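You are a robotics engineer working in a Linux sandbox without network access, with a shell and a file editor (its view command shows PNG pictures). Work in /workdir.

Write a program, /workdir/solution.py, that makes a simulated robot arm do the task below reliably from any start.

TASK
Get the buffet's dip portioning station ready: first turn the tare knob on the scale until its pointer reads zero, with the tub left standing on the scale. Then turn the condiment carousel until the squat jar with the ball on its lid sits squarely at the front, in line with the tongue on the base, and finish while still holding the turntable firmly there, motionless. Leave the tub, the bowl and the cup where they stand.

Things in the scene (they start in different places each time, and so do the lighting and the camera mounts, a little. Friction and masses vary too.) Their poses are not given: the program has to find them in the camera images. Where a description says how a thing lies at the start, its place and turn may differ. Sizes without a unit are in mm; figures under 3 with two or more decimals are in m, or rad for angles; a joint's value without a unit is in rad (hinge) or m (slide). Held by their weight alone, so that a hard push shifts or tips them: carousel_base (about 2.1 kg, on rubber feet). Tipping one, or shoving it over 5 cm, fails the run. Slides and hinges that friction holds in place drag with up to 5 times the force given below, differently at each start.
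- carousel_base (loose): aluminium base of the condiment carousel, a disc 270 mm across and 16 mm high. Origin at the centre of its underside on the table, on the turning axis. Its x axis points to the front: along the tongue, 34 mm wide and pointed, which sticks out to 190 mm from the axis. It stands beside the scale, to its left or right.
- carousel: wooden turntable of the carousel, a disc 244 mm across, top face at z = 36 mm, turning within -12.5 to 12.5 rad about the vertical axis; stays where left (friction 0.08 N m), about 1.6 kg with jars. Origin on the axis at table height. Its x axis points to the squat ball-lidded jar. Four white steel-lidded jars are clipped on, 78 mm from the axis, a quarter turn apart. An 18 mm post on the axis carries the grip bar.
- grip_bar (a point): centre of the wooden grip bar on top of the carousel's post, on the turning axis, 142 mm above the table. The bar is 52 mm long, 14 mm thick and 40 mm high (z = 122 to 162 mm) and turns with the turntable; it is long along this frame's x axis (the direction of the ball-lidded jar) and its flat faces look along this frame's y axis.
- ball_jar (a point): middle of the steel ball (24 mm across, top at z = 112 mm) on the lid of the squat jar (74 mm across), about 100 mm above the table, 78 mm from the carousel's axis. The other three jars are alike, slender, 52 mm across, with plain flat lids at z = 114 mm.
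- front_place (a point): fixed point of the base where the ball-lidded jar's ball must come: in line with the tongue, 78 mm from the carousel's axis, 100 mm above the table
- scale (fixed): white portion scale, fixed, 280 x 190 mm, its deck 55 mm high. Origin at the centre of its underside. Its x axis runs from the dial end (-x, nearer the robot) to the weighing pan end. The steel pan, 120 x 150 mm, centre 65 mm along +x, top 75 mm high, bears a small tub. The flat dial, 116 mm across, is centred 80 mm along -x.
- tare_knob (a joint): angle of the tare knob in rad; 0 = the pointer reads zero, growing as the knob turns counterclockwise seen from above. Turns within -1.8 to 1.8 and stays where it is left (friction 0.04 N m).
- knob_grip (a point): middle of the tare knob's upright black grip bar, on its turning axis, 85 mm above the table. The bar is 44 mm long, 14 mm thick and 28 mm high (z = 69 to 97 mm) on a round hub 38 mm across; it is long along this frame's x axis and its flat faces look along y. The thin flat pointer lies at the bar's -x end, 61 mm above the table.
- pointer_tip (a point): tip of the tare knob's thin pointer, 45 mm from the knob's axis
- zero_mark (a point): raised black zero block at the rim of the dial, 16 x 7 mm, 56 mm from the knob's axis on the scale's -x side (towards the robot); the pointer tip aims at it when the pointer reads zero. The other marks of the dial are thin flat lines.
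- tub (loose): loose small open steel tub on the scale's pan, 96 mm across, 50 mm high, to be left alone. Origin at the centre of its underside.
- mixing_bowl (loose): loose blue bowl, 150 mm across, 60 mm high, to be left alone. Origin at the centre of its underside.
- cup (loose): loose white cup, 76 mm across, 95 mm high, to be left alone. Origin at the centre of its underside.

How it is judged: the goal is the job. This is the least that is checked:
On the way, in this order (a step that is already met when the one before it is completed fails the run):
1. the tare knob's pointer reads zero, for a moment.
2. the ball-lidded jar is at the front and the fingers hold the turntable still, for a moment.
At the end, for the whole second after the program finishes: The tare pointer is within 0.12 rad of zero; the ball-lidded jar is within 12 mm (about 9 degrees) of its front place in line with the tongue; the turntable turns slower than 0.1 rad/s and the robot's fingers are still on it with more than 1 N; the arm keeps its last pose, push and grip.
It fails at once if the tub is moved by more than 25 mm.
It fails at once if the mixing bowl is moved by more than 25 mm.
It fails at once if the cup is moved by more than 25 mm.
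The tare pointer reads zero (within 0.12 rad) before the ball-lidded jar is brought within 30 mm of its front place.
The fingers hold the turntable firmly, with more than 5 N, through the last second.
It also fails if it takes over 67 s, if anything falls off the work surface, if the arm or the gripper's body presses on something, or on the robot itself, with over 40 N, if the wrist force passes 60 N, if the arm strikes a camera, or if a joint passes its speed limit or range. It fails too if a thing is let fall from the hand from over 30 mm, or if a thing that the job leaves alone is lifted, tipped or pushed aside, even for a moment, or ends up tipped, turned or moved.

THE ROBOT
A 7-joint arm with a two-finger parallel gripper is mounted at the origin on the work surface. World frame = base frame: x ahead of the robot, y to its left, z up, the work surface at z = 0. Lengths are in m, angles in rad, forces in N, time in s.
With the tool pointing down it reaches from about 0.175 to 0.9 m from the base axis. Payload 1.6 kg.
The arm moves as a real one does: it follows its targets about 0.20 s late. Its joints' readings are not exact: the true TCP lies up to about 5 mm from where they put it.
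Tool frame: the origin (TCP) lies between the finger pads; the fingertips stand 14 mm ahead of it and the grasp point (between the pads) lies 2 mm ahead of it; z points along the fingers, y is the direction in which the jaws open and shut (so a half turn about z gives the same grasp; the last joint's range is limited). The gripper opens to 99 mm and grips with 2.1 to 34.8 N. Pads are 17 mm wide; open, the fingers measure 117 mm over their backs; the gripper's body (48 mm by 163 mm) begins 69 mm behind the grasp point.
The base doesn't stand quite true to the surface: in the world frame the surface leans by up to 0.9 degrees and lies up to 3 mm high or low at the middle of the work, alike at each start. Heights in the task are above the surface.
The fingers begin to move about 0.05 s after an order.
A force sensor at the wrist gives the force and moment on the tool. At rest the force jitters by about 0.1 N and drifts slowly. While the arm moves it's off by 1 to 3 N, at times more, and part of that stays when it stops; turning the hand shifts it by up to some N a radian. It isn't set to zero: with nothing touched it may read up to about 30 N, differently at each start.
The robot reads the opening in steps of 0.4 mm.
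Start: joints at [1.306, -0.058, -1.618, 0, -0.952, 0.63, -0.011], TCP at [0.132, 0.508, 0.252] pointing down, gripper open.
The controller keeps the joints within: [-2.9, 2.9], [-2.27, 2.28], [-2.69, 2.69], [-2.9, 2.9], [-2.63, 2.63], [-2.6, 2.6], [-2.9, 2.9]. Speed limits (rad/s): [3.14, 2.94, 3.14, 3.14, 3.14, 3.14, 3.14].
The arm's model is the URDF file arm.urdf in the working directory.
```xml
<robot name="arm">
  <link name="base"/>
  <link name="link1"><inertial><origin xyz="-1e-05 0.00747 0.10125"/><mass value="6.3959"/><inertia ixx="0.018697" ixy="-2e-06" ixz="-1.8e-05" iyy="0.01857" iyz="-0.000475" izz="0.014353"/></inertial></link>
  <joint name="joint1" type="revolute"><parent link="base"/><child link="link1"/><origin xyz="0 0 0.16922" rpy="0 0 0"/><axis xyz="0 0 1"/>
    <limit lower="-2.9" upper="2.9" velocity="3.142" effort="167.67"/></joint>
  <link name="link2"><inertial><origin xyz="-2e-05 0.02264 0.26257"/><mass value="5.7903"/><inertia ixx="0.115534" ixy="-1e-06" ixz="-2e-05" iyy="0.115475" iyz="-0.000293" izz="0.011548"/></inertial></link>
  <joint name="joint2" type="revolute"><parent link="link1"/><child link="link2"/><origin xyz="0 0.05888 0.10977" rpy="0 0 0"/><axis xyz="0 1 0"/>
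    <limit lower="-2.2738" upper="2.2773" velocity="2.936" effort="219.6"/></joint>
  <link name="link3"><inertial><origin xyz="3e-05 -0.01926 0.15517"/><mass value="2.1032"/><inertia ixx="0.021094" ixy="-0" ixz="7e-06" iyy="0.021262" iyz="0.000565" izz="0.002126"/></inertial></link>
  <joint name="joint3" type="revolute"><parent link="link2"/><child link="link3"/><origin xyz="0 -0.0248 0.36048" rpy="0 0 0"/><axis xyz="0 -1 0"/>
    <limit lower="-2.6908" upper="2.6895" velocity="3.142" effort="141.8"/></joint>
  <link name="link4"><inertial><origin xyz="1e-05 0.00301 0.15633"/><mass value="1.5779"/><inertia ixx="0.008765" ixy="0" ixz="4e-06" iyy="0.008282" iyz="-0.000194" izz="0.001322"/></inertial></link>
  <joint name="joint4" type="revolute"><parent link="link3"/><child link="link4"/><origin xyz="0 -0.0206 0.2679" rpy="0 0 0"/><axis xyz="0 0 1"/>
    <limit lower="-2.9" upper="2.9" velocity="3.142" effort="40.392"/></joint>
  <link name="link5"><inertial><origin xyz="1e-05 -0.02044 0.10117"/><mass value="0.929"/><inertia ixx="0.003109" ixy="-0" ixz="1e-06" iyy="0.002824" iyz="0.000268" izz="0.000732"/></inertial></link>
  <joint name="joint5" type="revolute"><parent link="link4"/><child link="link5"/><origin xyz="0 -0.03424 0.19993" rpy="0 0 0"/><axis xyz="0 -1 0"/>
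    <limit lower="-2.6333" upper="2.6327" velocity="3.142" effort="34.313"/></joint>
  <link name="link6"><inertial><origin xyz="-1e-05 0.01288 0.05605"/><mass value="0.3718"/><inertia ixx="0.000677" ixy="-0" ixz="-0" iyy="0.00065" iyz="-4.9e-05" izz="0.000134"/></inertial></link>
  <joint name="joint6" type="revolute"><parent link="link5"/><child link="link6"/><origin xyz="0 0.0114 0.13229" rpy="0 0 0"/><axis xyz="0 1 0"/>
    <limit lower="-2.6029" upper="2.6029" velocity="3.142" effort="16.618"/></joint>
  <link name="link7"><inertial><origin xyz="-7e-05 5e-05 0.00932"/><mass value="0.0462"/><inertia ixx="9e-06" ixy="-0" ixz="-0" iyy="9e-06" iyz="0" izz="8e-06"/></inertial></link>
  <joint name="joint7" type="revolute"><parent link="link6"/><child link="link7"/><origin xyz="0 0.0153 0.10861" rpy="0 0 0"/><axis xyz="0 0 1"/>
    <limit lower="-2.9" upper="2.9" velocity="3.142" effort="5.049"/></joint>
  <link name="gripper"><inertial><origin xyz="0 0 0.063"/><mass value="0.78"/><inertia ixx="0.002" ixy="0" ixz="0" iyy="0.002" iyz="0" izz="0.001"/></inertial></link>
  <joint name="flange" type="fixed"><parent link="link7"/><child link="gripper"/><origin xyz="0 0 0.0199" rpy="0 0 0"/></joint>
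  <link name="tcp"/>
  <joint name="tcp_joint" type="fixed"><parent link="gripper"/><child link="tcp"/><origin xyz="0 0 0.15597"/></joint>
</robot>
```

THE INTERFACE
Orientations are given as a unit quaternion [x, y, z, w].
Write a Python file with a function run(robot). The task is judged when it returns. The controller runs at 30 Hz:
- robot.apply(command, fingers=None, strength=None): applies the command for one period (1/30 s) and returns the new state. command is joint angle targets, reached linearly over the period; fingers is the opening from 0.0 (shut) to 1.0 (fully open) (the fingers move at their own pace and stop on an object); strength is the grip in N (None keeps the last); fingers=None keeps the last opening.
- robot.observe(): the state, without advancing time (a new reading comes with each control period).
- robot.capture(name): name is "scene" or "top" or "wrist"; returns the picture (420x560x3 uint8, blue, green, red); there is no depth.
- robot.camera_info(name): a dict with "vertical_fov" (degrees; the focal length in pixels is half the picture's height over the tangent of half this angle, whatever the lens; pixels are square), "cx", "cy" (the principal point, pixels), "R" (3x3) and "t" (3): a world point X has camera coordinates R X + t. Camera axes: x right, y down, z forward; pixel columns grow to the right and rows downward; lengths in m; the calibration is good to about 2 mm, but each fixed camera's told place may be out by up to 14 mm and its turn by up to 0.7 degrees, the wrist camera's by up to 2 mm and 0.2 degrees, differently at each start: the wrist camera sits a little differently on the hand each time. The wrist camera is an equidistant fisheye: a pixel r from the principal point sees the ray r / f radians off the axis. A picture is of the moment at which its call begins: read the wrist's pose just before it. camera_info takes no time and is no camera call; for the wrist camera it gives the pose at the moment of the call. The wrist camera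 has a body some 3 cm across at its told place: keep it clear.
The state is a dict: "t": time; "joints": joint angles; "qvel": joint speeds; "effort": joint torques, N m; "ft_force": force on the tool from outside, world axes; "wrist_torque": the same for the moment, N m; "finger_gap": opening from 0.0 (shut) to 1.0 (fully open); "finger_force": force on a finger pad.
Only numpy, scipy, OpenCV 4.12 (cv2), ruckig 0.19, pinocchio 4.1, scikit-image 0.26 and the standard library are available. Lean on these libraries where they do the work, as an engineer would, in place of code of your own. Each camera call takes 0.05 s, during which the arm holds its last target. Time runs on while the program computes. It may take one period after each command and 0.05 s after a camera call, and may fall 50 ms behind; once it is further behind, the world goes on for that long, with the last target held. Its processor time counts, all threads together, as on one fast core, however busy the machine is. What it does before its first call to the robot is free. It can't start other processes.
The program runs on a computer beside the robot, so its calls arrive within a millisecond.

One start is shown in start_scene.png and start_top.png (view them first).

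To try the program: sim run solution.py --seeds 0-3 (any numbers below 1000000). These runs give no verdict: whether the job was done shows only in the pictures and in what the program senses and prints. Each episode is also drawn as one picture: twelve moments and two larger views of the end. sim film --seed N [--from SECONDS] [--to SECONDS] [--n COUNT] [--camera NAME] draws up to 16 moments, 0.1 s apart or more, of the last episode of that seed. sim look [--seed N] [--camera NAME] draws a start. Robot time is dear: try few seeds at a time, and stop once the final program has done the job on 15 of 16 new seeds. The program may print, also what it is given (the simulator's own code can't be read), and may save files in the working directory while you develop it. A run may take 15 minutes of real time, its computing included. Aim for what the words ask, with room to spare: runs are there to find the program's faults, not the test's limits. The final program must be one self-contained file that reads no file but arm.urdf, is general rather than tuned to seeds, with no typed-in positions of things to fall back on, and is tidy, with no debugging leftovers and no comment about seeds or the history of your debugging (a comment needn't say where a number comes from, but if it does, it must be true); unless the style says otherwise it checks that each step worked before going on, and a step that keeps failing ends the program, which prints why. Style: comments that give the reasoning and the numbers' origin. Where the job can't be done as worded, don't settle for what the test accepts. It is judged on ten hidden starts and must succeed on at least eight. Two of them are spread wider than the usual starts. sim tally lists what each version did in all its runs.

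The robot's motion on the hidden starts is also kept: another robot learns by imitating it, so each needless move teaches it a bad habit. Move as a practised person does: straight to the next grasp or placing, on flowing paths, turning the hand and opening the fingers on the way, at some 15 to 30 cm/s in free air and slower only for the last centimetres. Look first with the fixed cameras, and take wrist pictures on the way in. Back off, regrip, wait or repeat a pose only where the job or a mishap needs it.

View /workdir/start_scene.png

View /workdir/start_top.png

```bash
cd /workdir; ls -la; sim --help; cat arm.urdf | head -5; nproc; python3 --version
```

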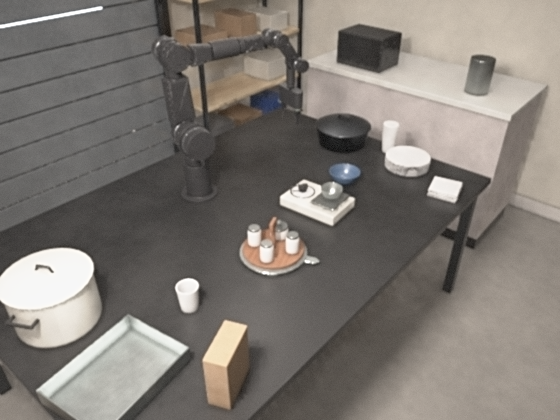

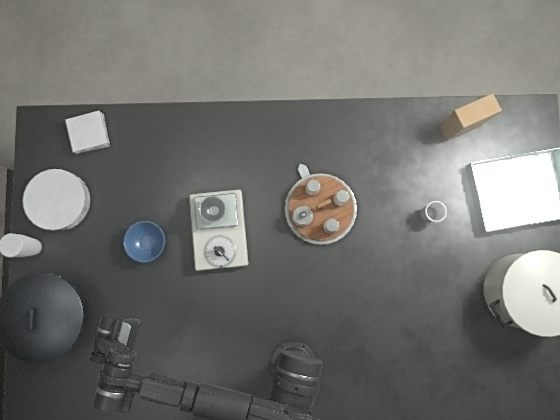

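```text
total 588
drwxr-xr-x  3 agent agent   4096 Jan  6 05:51 .
drwxr-xr-x 23 root  root    4096 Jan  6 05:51 ..
-rw-r--r--  1 agent agent   3472 Jan  1  1970 arm.urdf
drwxr-xr-x  2 agent agent   4096 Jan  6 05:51 pics
-rw-r--r--  1 agent agent 310534 Jan  1  1970 start_scene.png
-rw-r--r--  1 agent agent 273833 Jan  1  1970 start_top.png
usage: sim [-h] {run,look,film,tally} ...

positional arguments:
  {run,look,film,tally}

options:
  -h, --help            show this help message and exit
<robot name="arm">
  <link name="base"/>
  <link name="link1"><inertial><origin xyz="-1e-05 0.00747 0.10125"/><mass value="6.3959"/><inertia ixx="0.018697" ixy="-2e-06" ixz="-1.8e-05" iyy="0.01857" iyz="-0.000475" izz="0.014353"/></inertial></link>
  <joint name="joint1" type="revolute"><parent link="base"/><child link="link1"/><origin xyz="0 0 0.16922" rpy="0 0 0"/><axis xyz="0 0 1"/>
    <limit lower="-2.9" upper="2.9" velocity="3.142" effort="167.67"/></joint>
4
Python 3.13.15
```

```bash
cd /workdir; for c in run look film tally; do sim $c --help; done; ls pics; for s in 0 1 2 3 4 5 6 7; do sim look --seed $s --camera top; done; sim look --seed 0 --camera wrist
```

```text
usage: sim run [-h] [--seeds SEEDS] [--film] program

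positional arguments:
  program

options:
  -h, --help     show this help message and exit
  --seeds SEEDS
  --film
usage: sim look [-h] [--seed SEED] [--camera CAMERA]

options:
  -h, --help       show this help message and exit
  --seed SEED
  --camera CAMERA
usage: sim film [-h] [--seed SEED] [--from START] [--to STOP] [--n N]
                [--camera CAMERA]

options:
  -h, --help       show this help message and exit
  --seed SEED
  --from START
  --to STOP
  --n N
  --camera CAMERA
usage: sim tally [-h] [program]

positional arguments:
  program

options:
  -h, --help  show this help message and exit
picture: /workdir/pics/look_1.png
picture: /workdir/pics/look_2.png
picture: /workdir/pics/look_3.png
picture: /workdir/pics/look_4.png
picture: /workdir/pics/look_5.png
picture: /workdir/pics/look_6.png
picture: /workdir/pics/look_7.png
picture: /workdir/pics/look_8.png
picture: /workdir/pics/look_9.png
```

```bash
cd /workdir; python3 -c "
import cv2,numpy as np
im=[cv2.imread(f'pics/look_{i}.png') for i in range(1,10)]
print([i.shape for i in im])
cv2.imwrite('m.png',np.vstack([np.hstack(im[i*3:i*3+3]) for i in range(3)]))"
```

View /workdir/m.png

```text
[(420, 560, 3), (420, 560, 3), (420, 560, 3), (420, 560, 3), (420, 560, 3), (420, 560, 3), (420, 560, 3), (420, 560, 3), (420, 560, 3)]
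```

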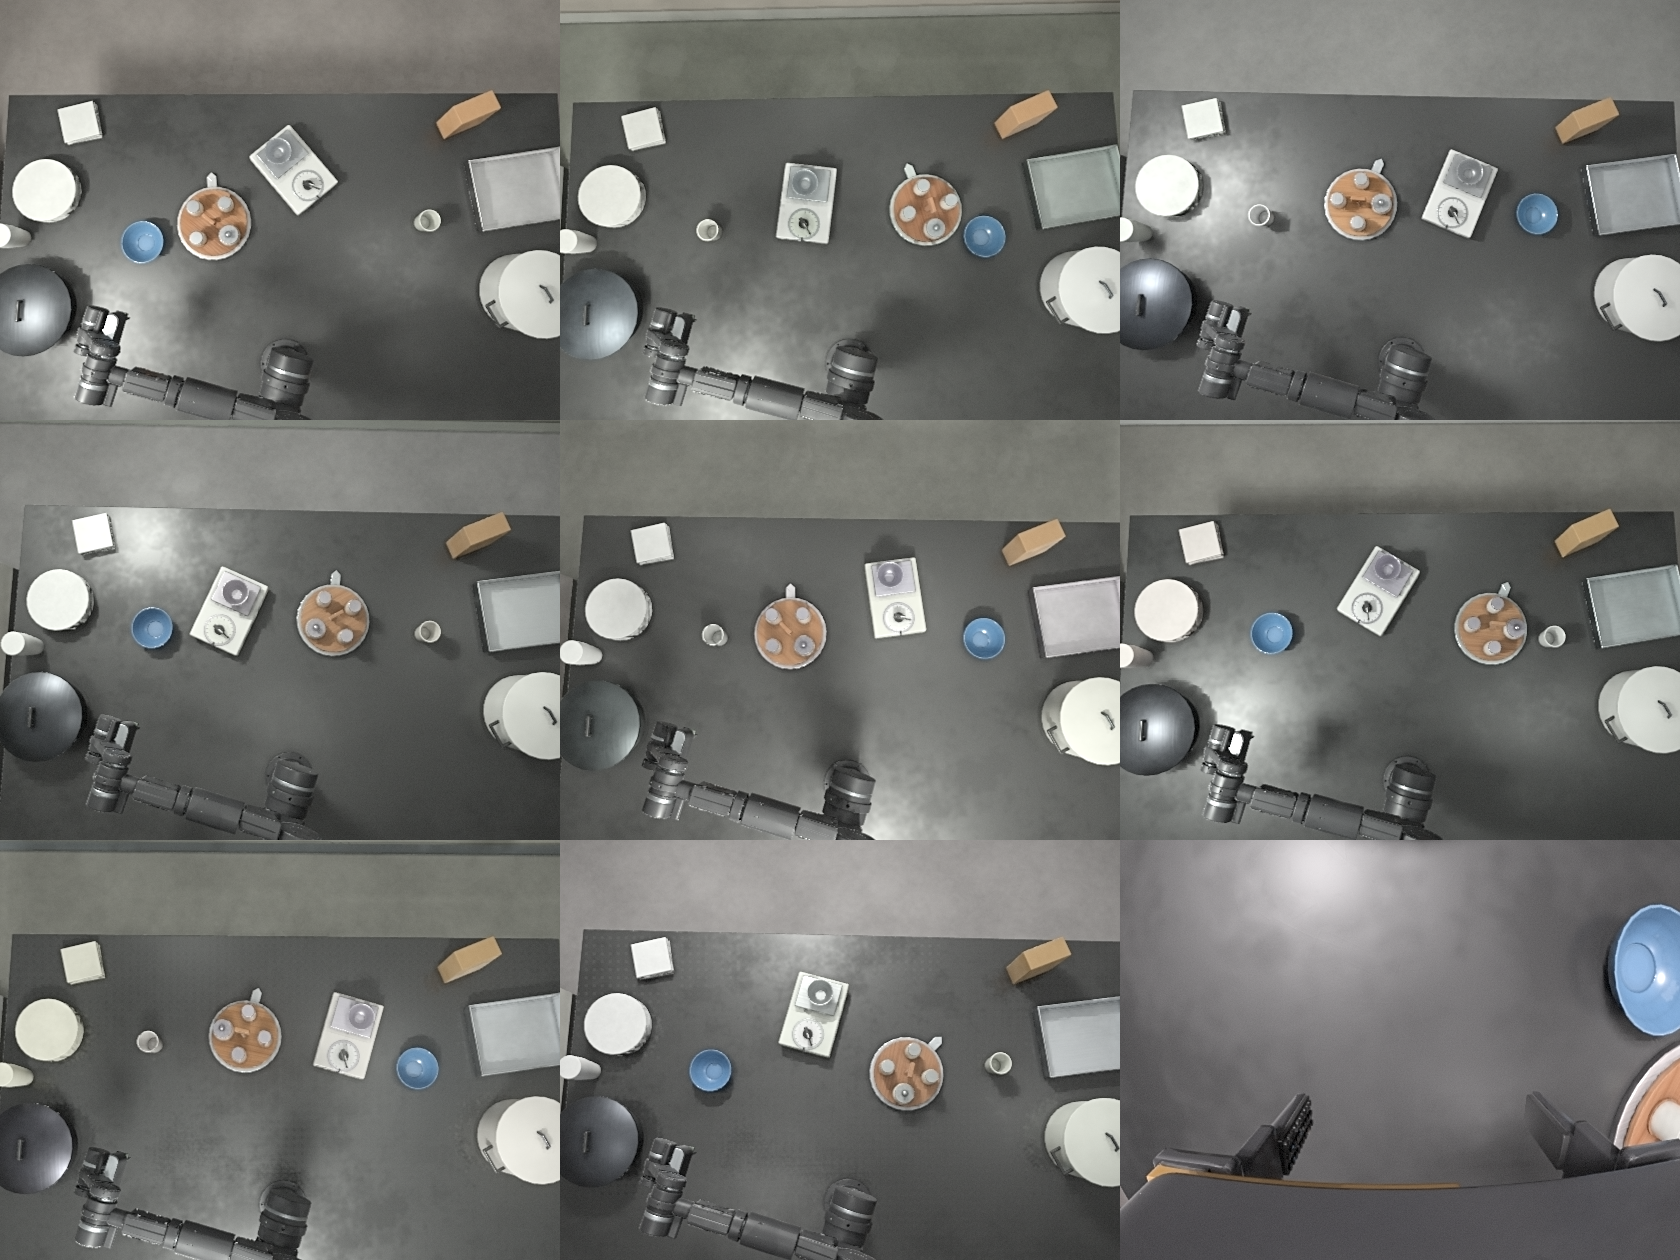

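```bash
cd /workdir; mkdir -p data; cat > probe0.py <<'E'
import pickle,numpy as np,os,time
def run(robot):
    s=robot.observe(); d={'s':s}
    for n in ['top','scene','wrist']:
        d[n]=(robot.camera_info(n),robot.capture(n))
        print(n,d[n][0])
    print(s)
    k=len([f for f in os.listdir('data') if f.startswith('st')])
    pickle.dump(d,open(f'data/st_{time.time():.3f}.pkl','wb'))
E
sim run probe0.py --seeds 0-1; ls data pics
```

```text
seed 0: ran (1.45 s)
  peaks (forces smoothed over 0.04 s; joint_speed as a share of its limit): {'wrist_N': 0.02, 'joint_speed': 0.0}
  printed:
    top {'vertical_fov': 45.81065115475184, 'cx': 282.2171329711713, 'cy': 208.68676382103945, 'R': array([[-0.01301492, -0.99991318,  0.0020621 ],
           [-0.99342181,  0.01269573, -0.11380652],
           [ 0.11377046, -0.00352971, -0.99350079]]), 't': array([0.01396698, 0.55795961, 1.78101595])}
    scene {'vertical_fov': 45.626653061907916, 'cx': 291.65090950901515, 'cy': 211.83015788424697, 'R': array([[ 0.77168563,  0.63598213, -0.00529356],
           [ 0.35884982, -0.44226146, -0.82196813],
           [-0.52509818,  0.6324014 , -0.56950889]]), 't': array([-0.42972419, -0.08076781,  2.38724001])}
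    wrist {'vertical_fov': 60.56472950849947, 'cx': 276.49873504698775, 'cy': 208.20019403718868, 'R': array([[ 9.68042840e-01, -2.50783299e-01, -8.92429609e-04],
           [-2.42654265e-01, -9.37551055e-01,  2.49232675e-01],
           [-6.33400906e-02, -2.41051355e-01, -9.68443224e-01]]), 't': array([0.01017568, 0.4754401 , 0.52125561])}
    {'t': 0.0, 'joints': array([ 1.30570084e+00, -5.75923631e-02, -1.61848485e+00,  6.70229944e-05,
           -9.51950195e-01,  6.29804741e-01, -1.12956206e-02]), 'qvel': array([-3.40944020e-03, -1.45748594e-03, -2.55196741e-03,  3.29503828e-04,
            3.93054241e-05,  4.83990185e-03,  7.44639901e-04]), 'effort': array([-1.77691956e-01, -2.04135629e+01,  2.11031946e+01, -5.84740741e-01,
            1.49679630e+00, -5.13462532e-03,  1.58166237e-02]), 'ft_force': array([ 2.86569645,  5.54411516, -9.28870479]), 'wrist_torque': array([ 0.23254661, -0.0219442 ,  0.05662711]), 'finger_force': 0.0, 'finger_gap': 0.9991525423728813}
seed 1: ran (1.45 s)
  peaks (forces smoothed over 0.04 s; joint_speed as a share of its limit): {'wrist_N': 0.02, 'joint_speed': 0.0}
  printed:
    top {'vertical_fov': 45.81065115475184, 'cx': 282.2171329711713, 'cy': 208.68676382103945, 'R': array([[-0.01983619, -0.99977136, -0.00798437],
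           [-0.99255377,  0.02065168, -0.1200438 ],
           [ 0.12018124,  0.00554371, -0.99273649]]), 't': array([0.04797582, 0.54341339, 1.7952385 ])}
    scene {'vertical_fov': 45.626653061907916, 'cx': 291.65090950901515, 'cy': 211.83015788424697, 'R': array([[ 0.77230331,  0.63524461,  0.00344763],
           [ 0.35665643, -0.42910382, -0.82985909],
           [-0.52568412,  0.64213254, -0.55796237]]), 't': array([-0.43514822, -0.09883791,  2.37536504])}
    wrist {'vertical_fov': 60.56472950849947, 'cx': 276.49873504698775, 'cy': 208.20019403718868, 'R': array([[ 9.68042840e-01, -2.50783299e-01, -8.92429609e-04],
           [-2.42654265e-01, -9.37551055e-01,  2.49232675e-01],
           [-6.33400906e-02, -2.41051355e-01, -9.68443224e-01]]), 't': array([0.01017892, 0.47544049, 0.5212554 ])}
    {'t': 0.0, 'joints': array([ 1.30570379e+00, -5.75896556e-02, -1.61848897e+00,  6.40823193e-05,
           -9.51949360e-01,  6.29812555e-01, -1.13014600e-02]), 'qvel': array([-0.00290814, -0.00018437,  0.00398843,  0.00329515,  0.00046962,
            0.00223778,  0.00172677]), 'effort': array([-1.75388604e-01, -2.03964238e+01,  2.11114340e+01, -5.64338528e-01,
            1.51206362e+00,  1.44800019e-03,  1.55482711e-02]), 'ft_force': array([ 0.83562458, -5.25952344, -2.39452087]), 'wrist_torque': array([ 0.01112129, -0.03332124,  0.05968105]), 'finger_force': 0.0, 'finger_gap': 0.9991525423728813}
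2 run
data:
st_1799214714.818.pkl
st_1799214714.849.pkl

pics:
look_1.png
look_2.png
look_3.png
look_4.png
look_5.png
look_6.png
look_7.png
look_8.png
look_9.png
```

```bash
cd /workdir; cat > k.py <<'E'
import pickle,glob,numpy as np,pinocchio as pin,cv2
np.set_printoptions(precision=4,suppress=True)
d=pickle.load(open(sorted(glob.glob('data/st*'))[0],'rb'))
m=pin.buildModelFromUrdf('arm.urdf');D=m.createData();f=m.getFrameId('tcp')
pin.framesForwardKinematics(m,D,d['s']['joints']);T=D.oMf[f];print(T)
c=d['wrist'][0];C=-c['R'].T@c['t']
print(T.rotation.T@(C-T.translation));print(T.rotation.T@c['R'].T)
for n in['top','scene']: c=d[n][0];print(-c['R'].T@c['t'])
cv2.imwrite('m.png',np.vstack([cv2.resize(d['top'][1][110:280,160:360],None,fx=5,fy=5,interpolation=cv2.INTER_CUBIC),cv2.resize(d['scene'][1][150:290,220:420],None,fx=5,fy=5,interpolation=cv2.INTER_CUBIC)]))
E
python3 k.py
```

View /workdir/m.png

```text
  R =
   -0.251083    -0.967965 -0.000341028
   -0.967965     0.251083  -0.00100036
  0.00105394  7.89294e-05    -0.999999
  p = 0.131678 0.507801 0.252034

[-0.0656  0.01   -0.1344]
[[-0.0003  0.9687  0.2482]
 [-1.     -0.0005  0.0007]
 [ 0.0008 -0.2482  0.9687]]
[0.3518 0.0132 1.8329]
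[ 1.6141 -1.2721  1.2909]
```

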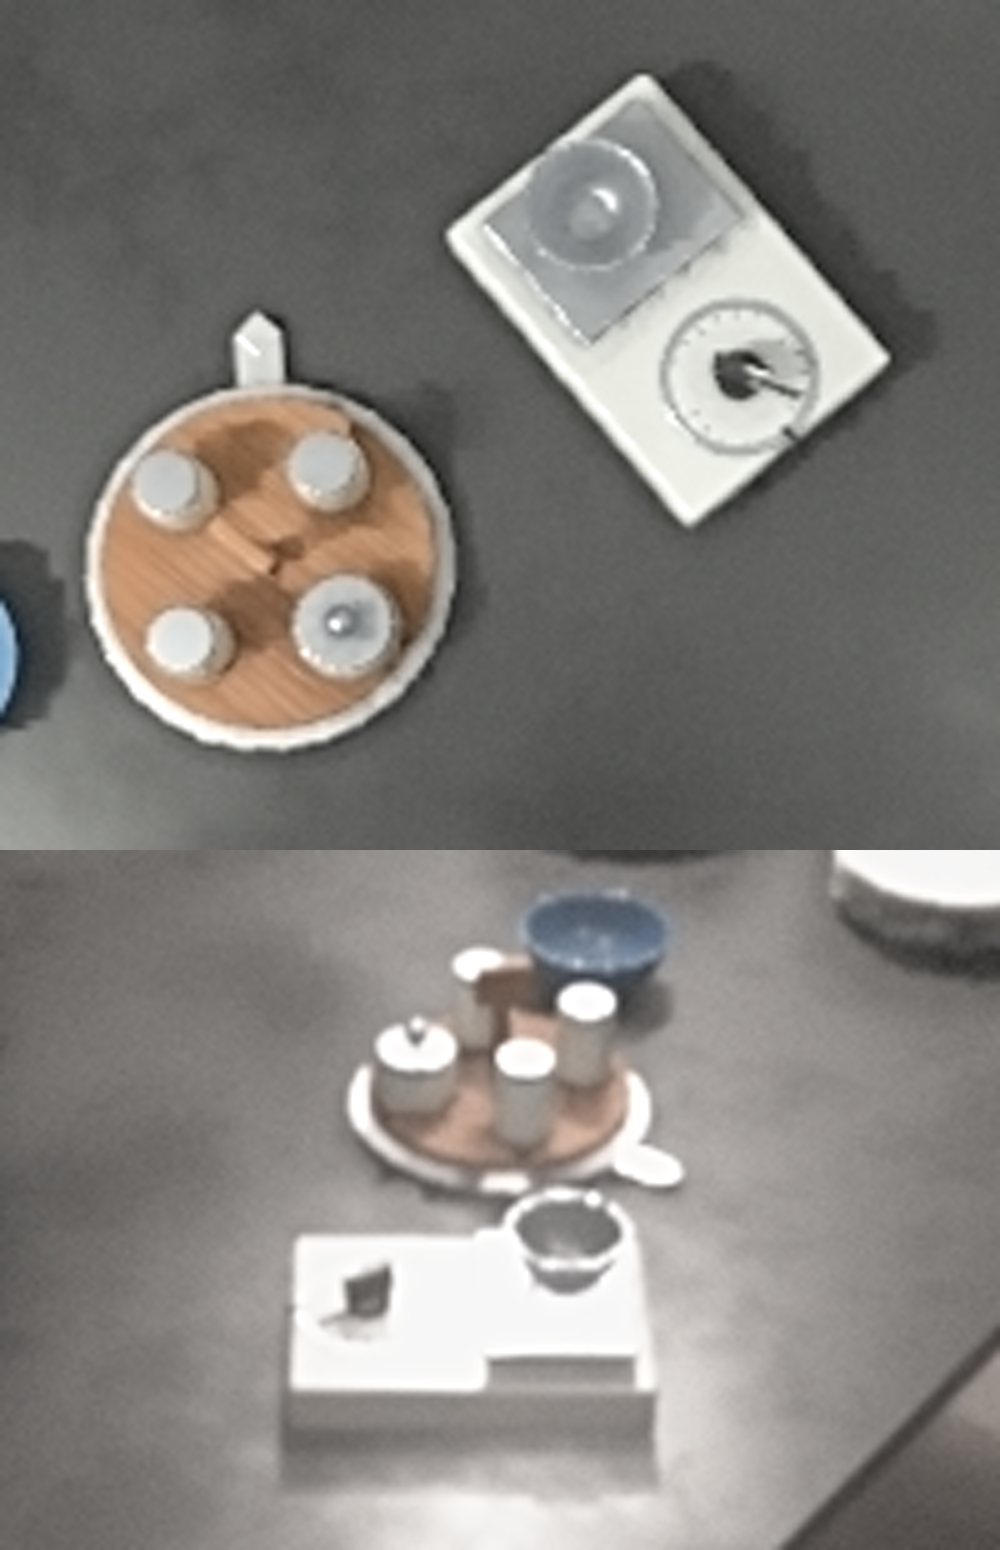

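```bash
cd /workdir; mkdir -p looks; for s in $(seq 0 47); do p=$(sim look --seed $s --camera top | sed 's/picture: //'); mv $p looks/t$s.png; done; python3 -c "
import cv2,numpy as np
im=[cv2.imread(f'looks/t{i}.png')[100:300,110:460] for i in range(8,48)]
cv2.imwrite('m.png',np.vstack([np.hstack(im[i*5:i*5+5]) for i in range(8)]))
import pickle,glob
d=pickle.load(open(sorted(glob.glob('data/st*'))[0],'rb'))
print(np.abs(d['top'][1].astype(int)-cv2.imread('looks/t0.png')).mean())"
```

View /workdir/m.png

```text
0.0
```

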